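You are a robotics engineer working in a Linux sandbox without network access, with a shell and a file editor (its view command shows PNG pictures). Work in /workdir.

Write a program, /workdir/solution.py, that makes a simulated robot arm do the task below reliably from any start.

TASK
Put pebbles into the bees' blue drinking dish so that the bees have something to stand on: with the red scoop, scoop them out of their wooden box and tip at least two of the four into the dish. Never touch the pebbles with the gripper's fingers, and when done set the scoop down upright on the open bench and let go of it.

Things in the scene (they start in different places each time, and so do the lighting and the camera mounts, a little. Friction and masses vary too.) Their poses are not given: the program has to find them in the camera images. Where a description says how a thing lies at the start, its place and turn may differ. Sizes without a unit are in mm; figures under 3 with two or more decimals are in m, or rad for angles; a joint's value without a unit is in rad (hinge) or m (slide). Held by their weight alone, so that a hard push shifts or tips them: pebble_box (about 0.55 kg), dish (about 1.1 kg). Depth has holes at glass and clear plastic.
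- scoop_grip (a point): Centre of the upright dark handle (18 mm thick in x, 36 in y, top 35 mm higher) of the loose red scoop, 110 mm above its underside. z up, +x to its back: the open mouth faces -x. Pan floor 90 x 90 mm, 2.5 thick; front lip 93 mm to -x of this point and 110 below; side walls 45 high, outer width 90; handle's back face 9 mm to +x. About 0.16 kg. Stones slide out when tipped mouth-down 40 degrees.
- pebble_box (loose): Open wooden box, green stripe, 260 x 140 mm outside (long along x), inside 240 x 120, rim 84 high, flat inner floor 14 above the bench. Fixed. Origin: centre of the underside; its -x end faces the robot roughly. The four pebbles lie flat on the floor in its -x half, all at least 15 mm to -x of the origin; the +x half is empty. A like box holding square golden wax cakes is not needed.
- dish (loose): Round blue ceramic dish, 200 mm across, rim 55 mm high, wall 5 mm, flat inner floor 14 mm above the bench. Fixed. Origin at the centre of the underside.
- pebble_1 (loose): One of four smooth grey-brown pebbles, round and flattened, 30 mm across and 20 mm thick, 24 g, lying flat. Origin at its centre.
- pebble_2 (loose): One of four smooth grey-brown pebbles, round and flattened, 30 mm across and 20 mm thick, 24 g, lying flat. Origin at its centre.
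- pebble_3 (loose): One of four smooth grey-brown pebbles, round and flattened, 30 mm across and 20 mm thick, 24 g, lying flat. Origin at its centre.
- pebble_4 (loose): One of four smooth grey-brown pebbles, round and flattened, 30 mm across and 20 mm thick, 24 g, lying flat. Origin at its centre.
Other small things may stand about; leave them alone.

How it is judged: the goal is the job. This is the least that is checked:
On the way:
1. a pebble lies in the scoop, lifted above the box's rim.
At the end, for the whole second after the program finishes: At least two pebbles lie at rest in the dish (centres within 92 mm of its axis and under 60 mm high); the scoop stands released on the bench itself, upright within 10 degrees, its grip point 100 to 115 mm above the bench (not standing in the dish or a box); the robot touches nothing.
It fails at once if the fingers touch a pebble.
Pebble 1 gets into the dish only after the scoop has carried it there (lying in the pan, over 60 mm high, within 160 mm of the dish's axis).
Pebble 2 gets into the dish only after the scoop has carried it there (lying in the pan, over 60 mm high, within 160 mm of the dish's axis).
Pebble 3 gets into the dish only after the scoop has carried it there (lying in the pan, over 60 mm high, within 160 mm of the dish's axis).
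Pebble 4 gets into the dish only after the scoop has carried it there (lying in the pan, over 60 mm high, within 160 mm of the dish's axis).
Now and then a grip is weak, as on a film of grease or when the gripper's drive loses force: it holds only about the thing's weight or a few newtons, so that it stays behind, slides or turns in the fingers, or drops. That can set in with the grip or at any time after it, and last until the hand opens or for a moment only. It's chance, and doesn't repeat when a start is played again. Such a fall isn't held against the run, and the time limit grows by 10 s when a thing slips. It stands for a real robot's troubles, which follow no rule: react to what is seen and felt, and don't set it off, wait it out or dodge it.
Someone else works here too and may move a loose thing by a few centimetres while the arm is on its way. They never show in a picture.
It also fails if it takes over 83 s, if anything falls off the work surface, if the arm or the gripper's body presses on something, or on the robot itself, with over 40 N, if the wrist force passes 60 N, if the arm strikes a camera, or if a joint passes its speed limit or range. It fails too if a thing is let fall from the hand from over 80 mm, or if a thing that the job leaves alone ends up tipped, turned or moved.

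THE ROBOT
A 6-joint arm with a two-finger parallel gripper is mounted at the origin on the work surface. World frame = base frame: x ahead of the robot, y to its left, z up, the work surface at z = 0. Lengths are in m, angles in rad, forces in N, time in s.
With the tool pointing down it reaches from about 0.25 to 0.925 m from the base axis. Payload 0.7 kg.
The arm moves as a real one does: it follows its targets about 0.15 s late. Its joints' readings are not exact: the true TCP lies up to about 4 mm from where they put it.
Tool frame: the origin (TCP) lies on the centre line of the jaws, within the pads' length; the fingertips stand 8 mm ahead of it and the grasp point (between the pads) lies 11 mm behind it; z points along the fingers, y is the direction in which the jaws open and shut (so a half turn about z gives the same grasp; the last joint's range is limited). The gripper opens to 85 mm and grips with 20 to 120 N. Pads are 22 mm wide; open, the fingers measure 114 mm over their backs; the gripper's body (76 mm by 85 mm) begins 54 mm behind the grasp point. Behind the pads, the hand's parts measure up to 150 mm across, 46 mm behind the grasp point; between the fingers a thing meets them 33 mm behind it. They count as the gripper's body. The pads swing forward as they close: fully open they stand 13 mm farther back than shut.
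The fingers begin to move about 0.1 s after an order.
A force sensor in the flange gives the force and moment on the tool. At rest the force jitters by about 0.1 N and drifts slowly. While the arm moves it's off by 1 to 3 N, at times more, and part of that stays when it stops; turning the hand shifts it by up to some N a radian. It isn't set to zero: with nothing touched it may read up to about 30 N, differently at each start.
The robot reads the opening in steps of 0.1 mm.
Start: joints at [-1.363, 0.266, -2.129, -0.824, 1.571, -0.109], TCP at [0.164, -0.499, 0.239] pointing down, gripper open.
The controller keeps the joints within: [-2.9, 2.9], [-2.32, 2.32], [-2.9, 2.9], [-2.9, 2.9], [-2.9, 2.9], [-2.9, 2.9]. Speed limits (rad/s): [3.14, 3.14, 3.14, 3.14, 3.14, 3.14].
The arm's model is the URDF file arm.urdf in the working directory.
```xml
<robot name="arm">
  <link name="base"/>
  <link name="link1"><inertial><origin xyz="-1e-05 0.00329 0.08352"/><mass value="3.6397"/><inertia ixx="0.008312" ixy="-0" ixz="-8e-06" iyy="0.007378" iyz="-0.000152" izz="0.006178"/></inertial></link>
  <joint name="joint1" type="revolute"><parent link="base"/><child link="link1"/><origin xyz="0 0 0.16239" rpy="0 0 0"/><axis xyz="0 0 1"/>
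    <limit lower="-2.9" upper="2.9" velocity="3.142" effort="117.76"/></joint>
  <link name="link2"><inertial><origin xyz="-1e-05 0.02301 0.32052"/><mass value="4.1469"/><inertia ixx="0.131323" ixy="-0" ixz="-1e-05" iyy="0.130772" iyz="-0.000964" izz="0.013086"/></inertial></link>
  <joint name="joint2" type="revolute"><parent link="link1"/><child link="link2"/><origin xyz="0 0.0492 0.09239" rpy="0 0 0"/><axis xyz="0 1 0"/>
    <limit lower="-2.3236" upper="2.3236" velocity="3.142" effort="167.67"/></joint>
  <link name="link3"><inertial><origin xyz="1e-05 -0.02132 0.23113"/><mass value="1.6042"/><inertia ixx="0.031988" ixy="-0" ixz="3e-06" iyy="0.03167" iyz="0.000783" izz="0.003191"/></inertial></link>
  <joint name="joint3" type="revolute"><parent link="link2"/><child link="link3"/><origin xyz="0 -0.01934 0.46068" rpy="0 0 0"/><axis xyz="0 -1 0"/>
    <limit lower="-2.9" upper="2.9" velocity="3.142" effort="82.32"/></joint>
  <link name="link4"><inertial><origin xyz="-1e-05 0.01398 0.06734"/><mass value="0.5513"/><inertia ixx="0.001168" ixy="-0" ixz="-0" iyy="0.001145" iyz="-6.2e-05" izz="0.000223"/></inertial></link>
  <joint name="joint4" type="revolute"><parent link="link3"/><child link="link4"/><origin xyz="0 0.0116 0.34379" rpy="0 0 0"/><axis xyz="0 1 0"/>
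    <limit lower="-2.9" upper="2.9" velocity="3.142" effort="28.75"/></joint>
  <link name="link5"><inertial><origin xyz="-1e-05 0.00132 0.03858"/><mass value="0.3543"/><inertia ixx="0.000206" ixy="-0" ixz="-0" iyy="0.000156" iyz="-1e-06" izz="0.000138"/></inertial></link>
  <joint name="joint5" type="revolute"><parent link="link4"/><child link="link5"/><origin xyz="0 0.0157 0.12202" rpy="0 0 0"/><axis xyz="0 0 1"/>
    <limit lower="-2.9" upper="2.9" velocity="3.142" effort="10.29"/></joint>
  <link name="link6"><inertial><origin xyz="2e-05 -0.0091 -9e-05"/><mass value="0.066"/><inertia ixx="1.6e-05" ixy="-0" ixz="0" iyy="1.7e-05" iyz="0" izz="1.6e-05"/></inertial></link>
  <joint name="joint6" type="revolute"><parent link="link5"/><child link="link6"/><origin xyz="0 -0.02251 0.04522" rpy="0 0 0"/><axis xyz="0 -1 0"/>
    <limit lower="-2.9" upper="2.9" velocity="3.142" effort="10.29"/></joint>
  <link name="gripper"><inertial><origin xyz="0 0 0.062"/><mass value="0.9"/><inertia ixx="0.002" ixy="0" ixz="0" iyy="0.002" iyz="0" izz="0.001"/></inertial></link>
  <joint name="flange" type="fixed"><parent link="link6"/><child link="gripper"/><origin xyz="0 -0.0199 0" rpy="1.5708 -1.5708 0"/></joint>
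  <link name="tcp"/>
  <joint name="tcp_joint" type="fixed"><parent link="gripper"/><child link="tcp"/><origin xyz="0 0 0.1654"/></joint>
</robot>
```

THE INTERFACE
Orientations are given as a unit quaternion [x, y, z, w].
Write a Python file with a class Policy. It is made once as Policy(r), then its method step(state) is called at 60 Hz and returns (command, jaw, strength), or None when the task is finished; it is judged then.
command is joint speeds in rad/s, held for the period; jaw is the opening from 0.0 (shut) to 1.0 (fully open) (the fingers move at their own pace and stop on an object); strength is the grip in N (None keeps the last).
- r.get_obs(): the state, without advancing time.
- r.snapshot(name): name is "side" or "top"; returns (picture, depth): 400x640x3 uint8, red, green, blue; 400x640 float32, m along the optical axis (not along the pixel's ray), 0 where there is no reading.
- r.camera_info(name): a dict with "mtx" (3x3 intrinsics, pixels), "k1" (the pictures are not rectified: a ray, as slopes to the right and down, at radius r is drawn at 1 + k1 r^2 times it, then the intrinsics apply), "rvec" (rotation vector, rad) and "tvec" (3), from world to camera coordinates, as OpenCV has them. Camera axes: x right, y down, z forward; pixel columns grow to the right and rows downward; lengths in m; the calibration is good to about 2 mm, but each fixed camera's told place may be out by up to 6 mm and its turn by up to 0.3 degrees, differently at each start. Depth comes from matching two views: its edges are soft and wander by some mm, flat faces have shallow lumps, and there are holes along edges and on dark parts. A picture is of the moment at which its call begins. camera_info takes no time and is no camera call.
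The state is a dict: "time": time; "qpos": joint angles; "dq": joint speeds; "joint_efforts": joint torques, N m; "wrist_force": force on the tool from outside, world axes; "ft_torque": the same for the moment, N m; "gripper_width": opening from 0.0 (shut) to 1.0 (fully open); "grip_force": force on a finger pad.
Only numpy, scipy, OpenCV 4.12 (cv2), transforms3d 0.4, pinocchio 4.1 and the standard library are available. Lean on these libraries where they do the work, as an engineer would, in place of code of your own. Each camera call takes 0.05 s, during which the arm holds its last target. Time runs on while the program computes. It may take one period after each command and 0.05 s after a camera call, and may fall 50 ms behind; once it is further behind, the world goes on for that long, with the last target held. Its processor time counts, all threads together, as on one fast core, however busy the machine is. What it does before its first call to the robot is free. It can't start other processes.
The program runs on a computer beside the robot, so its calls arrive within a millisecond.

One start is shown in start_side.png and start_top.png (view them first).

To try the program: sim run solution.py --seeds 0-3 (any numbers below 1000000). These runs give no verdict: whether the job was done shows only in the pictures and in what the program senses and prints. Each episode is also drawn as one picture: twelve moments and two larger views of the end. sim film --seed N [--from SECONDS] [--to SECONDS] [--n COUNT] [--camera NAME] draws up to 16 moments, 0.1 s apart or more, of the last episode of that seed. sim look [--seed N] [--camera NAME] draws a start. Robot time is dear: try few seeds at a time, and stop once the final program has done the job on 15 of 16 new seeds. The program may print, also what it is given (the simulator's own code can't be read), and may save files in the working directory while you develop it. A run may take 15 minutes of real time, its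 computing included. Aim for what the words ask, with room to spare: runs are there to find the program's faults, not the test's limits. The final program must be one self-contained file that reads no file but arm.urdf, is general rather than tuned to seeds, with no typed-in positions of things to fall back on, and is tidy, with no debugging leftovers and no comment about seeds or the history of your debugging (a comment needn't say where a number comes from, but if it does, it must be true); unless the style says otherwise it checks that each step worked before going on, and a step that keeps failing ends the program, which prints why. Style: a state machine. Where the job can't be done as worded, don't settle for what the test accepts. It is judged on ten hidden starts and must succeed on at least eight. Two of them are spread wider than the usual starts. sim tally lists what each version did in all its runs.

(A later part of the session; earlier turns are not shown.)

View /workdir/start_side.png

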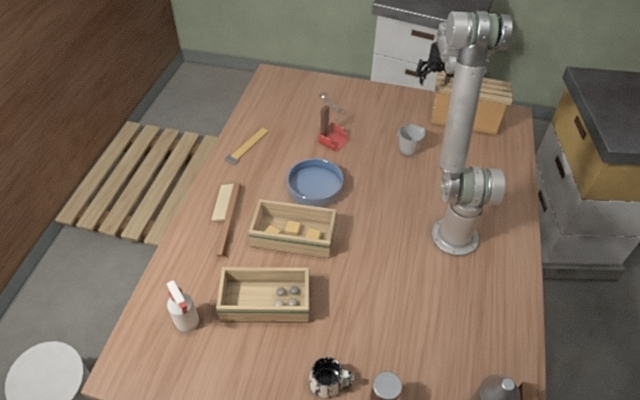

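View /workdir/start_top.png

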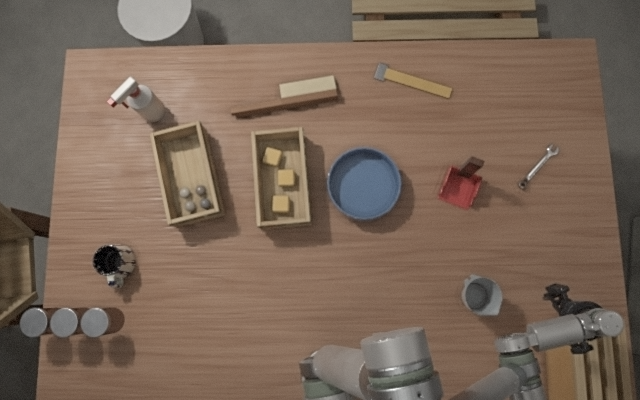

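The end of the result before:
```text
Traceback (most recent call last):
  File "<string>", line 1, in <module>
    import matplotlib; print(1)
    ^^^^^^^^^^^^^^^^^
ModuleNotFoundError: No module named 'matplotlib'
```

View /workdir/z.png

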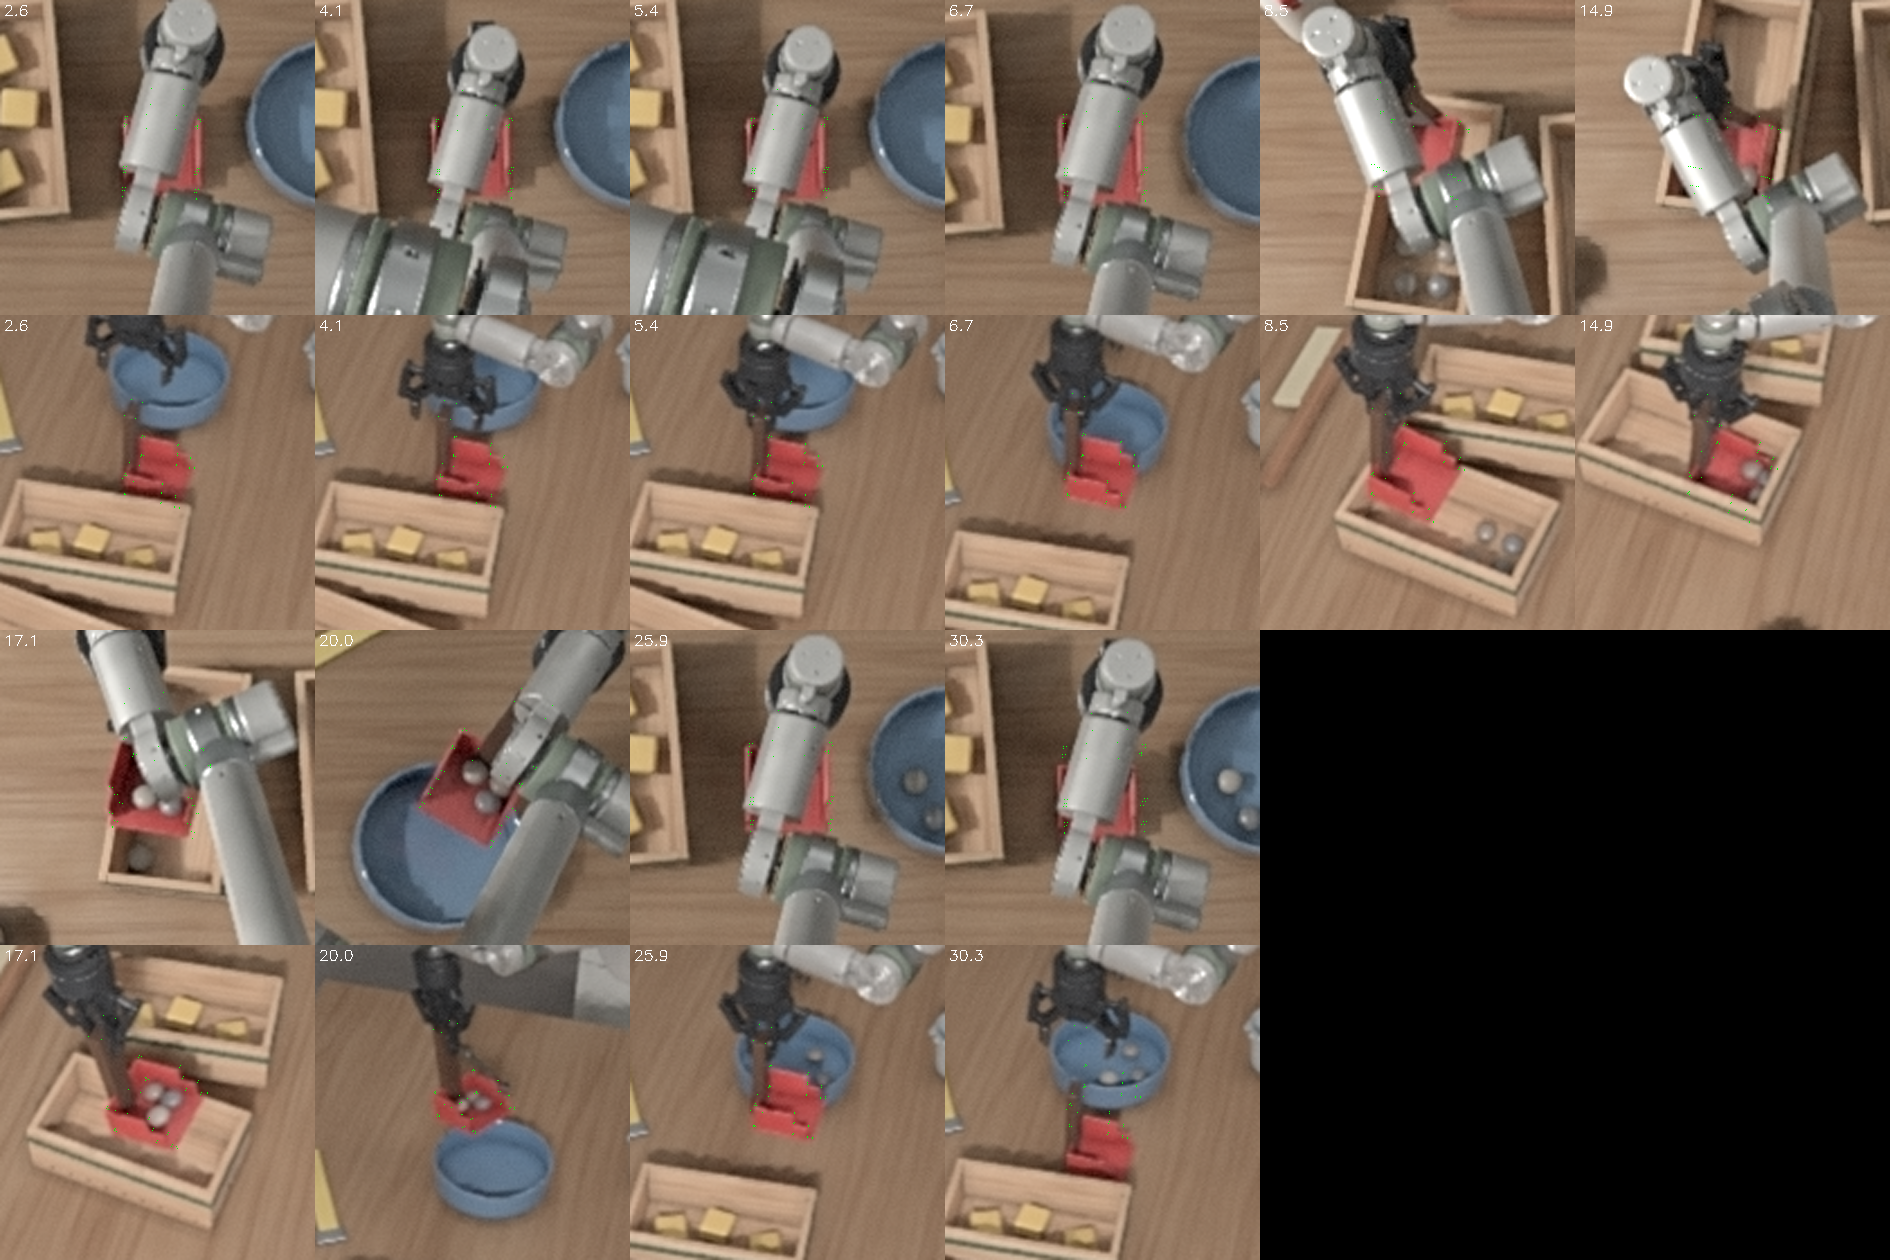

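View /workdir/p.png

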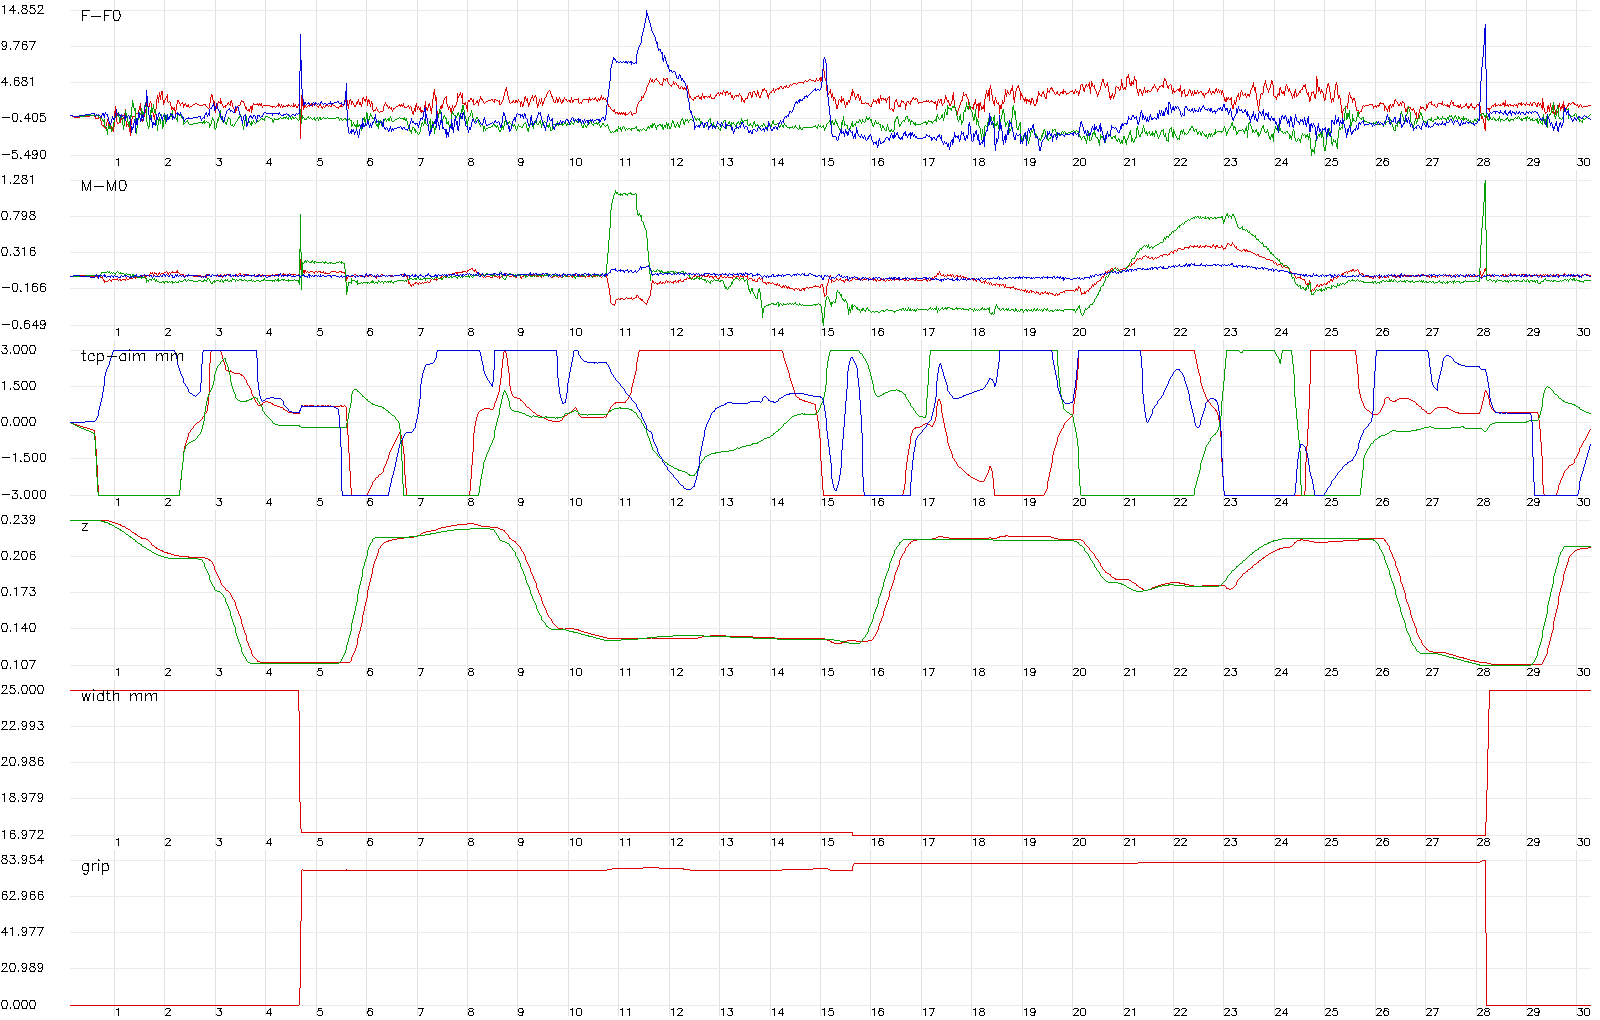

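```bash
cd /workdir; sim film --seed 0 --from 12.5 --to 16.2 --n 12 --camera side; python show.py 513.330 10 16.5
```

View /workdir/p.png

```text
picture: /workdir/pics/part_0_0.png
```

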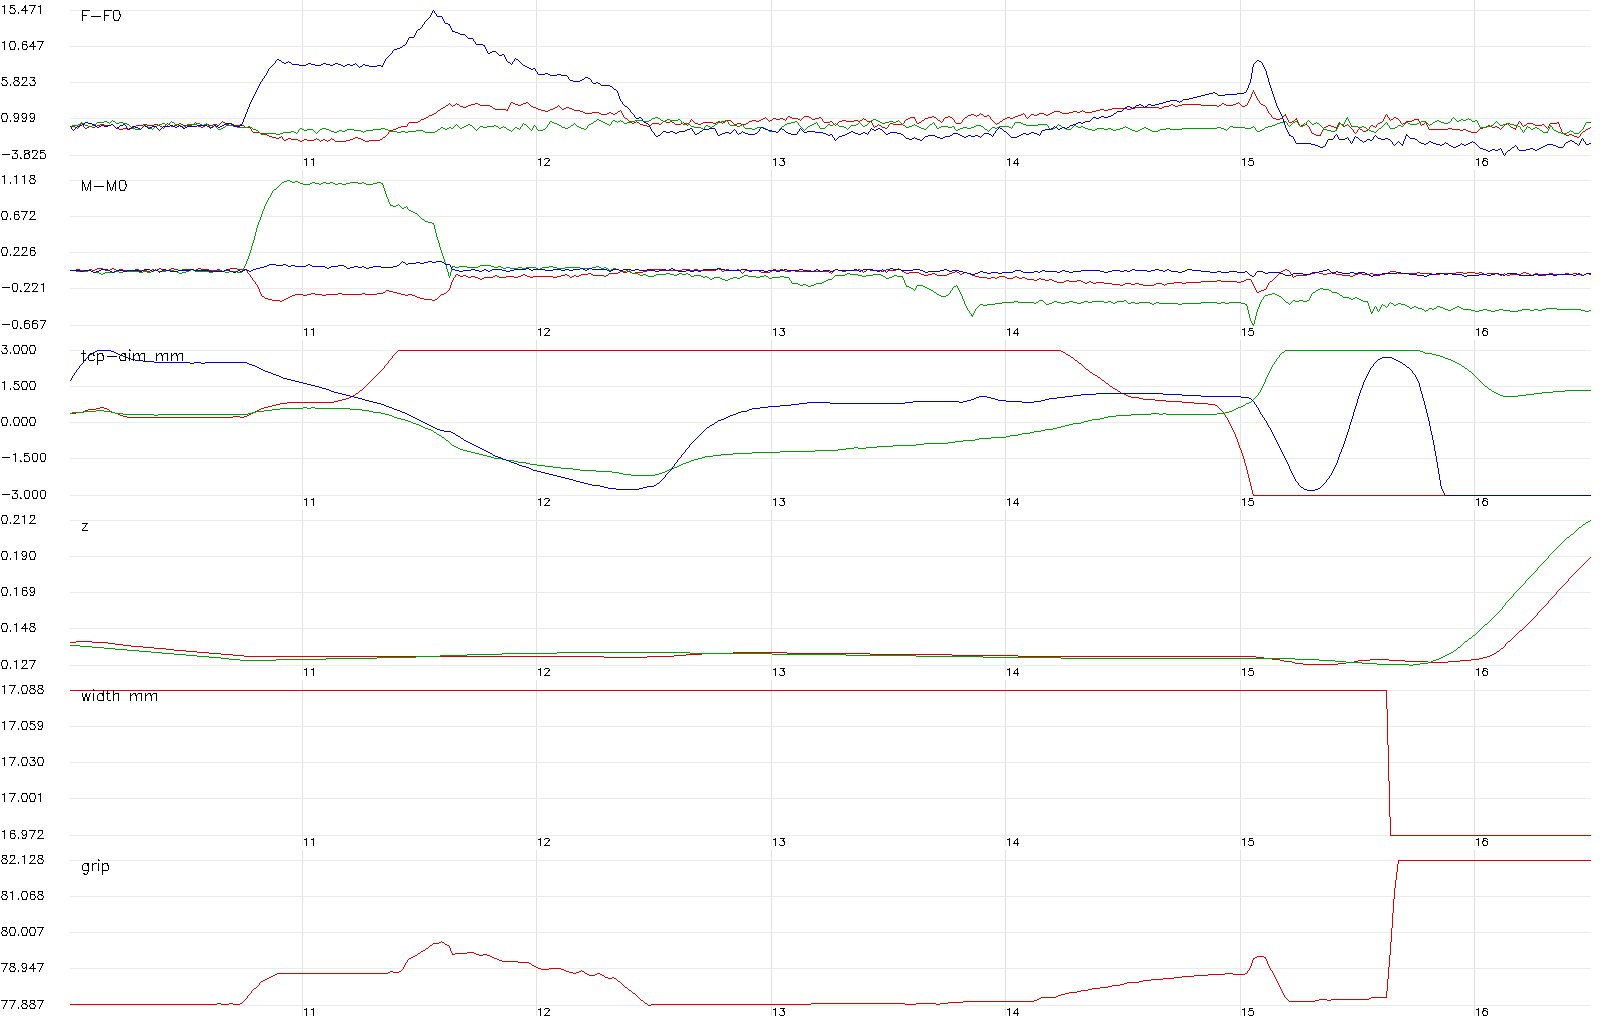

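View /workdir/pics/part_0_0.png

```bash
cd /workdir; python - <<'E'
import pickle,numpy as np
np.set_printoptions(precision=2,suppress=True,linewidth=200)
r=pickle.load(open('logs/513.330.pkl','rb'))['rec']
r=r[(r[:,0]>10.4)&(r[:,0]<15)]
for a in r[::7]: print(round(a[0],2),a[[1,3,4,6]]*1e3,a[7:10]-r[:10,7:10].mean(0),a[10:13]-r[:10,10:13].mean(0),np.degrees(a[16]-a[17]+a[18]).round(2))
E
```

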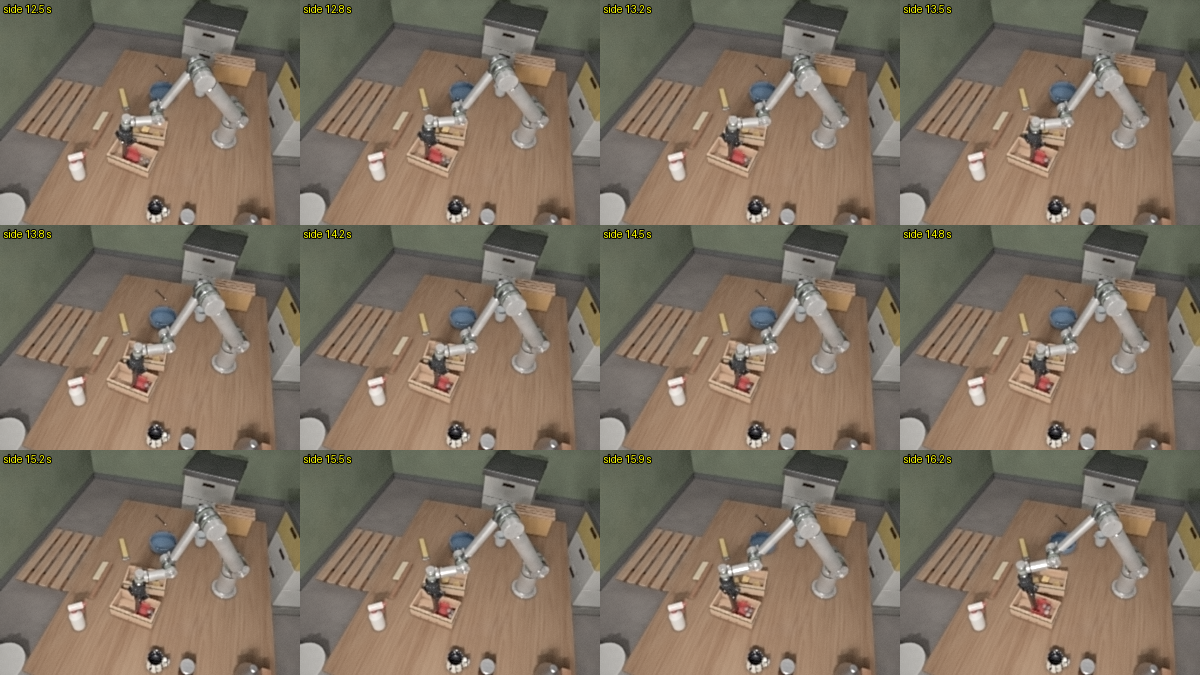

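```text
10.41 [593.78 136.14 593.58 133.66] [-0.46  0.1   0.03] [-0.01 -0.01  0.01] 85.65
10.52 [593.8  134.72 593.58 132.26] [-0.05 -0.05 -0.04] [-0.    0.02  0.01] 85.65
10.64 [593.8  133.32 593.58 130.86] [-0.05 -0.62 -0.16] [-0.    0.01 -0.01] 85.65
10.76 [593.83 131.95 593.58 129.46] [-0.28 -0.37  1.45] [0.   0.08 0.01] 85.64
10.88 [594.3  131.61 593.58 129.63] [-1.58 -1.18  8.21] [-0.38  1.    0.07] 85.52
10.99 [594.41 131.62 593.58 129.96] [-2.1  -0.51  8.08] [-0.31  1.08  0.05] 85.49
11.11 [594.41 131.62 593.58 130.28] [-2.15 -0.65  8.19] [-0.31  1.09  0.03] 85.49
11.22 [594.41 131.62 593.23 130.59] [-1.67 -0.83  8.35] [-0.3   1.1   0.05] 85.49
11.34 [594.41 131.63 592.2  130.9 ] [-1.77 -0.51  8.03] [-0.29  1.08  0.03] 85.49
11.46 [594.33 131.63 590.49 131.34] [ 0.41 -0.95 11.86] [-0.31  0.75  0.09] 85.46
11.58 [594.16 131.7  588.13 131.99] [ 1.85 -0.78 14.7 ] [-0.35  0.41  0.11] 85.35
11.69 [592.54 131.86 585.15 132.59] [ 2.34 -0.31 12.26] [-0.08  0.06 -0.01] 85.37
11.81 [589.31 131.74 581.57 133.05] [ 2.38 -0.22  9.97] [-0.1   0.07  0.01] 85.48
11.92 [585.54 131.64 577.45 133.42] [ 2.63 -0.59  8.7 ] [-0.08  0.04  0.01] 85.58
12.04 [581.28 131.57 572.83 133.69] [ 1.86 -0.35  7.08] [-0.09  0.05 -0.  ] 85.67
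12.16 [576.58 131.5  567.77 133.91] [2.   0.11 5.96] [-0.07  0.04  0.02] 85.74
12.28 [571.46 131.44 562.34 134.1 ] [1.39 0.4  5.49] [-0.07  0.04  0.01] 85.8
12.39 [565.34 131.4  556.58 134.18] [0.65 0.32 2.34] [-0.02  0.02  0.01] 85.92
12.51 [558.35 131.48 550.59 134.04] [ 0.32  1.   -1.31] [ 0.   -0.04 -0.01] 86.07
12.62 [552.43 132.55 544.42 133.83] [ 0.33  0.02 -0.66] [-0.   -0.04 -0.01] 85.97
12.74 [546.64 133.5  538.16 133.64] [ 0.43 -0.39 -0.23] [-0.   -0.09  0.02] 85.86
12.86 [540.55 133.82 531.87 133.43] [ 0.2  -0.25 -1.06] [-0.   -0.09 -0.  ] 85.82
12.98 [534.34 133.85 525.64 133.22] [ 1.05 -0.53 -0.4 ] [-0.03 -0.05 -0.01] 85.82
13.09 [528.15 133.75 519.53 133.02] [ 0.95  0.34 -1.04] [-0.01 -0.14  0.  ] 85.82
13.21 [522.11 133.64 513.63 132.82] [ 1.04 -0.45 -0.76] [-0.03 -0.15 -0.01] 85.82
13.32 [516.01 133.36 508.01 132.58] [ 0.54 -0.71 -0.95] [-0.01 -0.03 -0.  ] 85.86
13.44 [510.32 133.17 502.72 132.37] [-0.24  0.65 -0.52] [-0.01 -0.04  0.  ] 85.87
13.56 [504.94 132.96 497.85 132.16] [ 0.17 -0.03 -1.02] [-0.02 -0.07 -0.  ] 85.88
13.68 [500.02 132.78 493.44 131.91] [ 1.11 -0.09 -1.19] [-0.06 -0.23 -0.01] 85.89
13.79 [495.47 132.53 489.54 131.67] [ 0.3  -0.75 -0.99] [-0.02 -0.18 -0.01] 85.9
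13.91 [491.65 132.49 486.21 131.43] [ 1.22 -0.49 -0.93] [-0.09 -0.42 -0.02] 85.87
14.02 [487.9  132.09 483.49 131.22] [ 0.94 -0.49 -1.45] [-0.1  -0.38 -0.03] 85.92
14.14 [484.94 131.88 481.41 130.99] [ 1.52  0.   -1.2 ] [-0.11 -0.36 -0.02] 85.93
14.26 [482.82 131.89 479.99 130.81] [ 1.6  -0.62 -0.31] [-0.14 -0.38 -0.01] 85.9
14.38 [481.26 131.85 479.25 130.68] [ 1.88 -0.73  1.25] [-0.17 -0.37 -0.  ] 85.87
14.49 [480.36 131.82 479.14 130.6 ] [ 2.27 -0.5   1.99] [-0.19 -0.37 -0.01] 85.86
14.61 [480.08 131.8  479.14 130.6 ] [ 2.36 -0.71  2.99] [-0.19 -0.39 -0.02] 85.85
14.72 [480.01 131.77 479.14 130.62] [ 2.5  -0.62  3.5 ] [-0.16 -0.4  -0.01] 85.85
14.94 [479.89 131.72 479.67 130.64] [ 2.63 -0.77  4.32] [-0.14 -0.39 -0.03] 85.86
```

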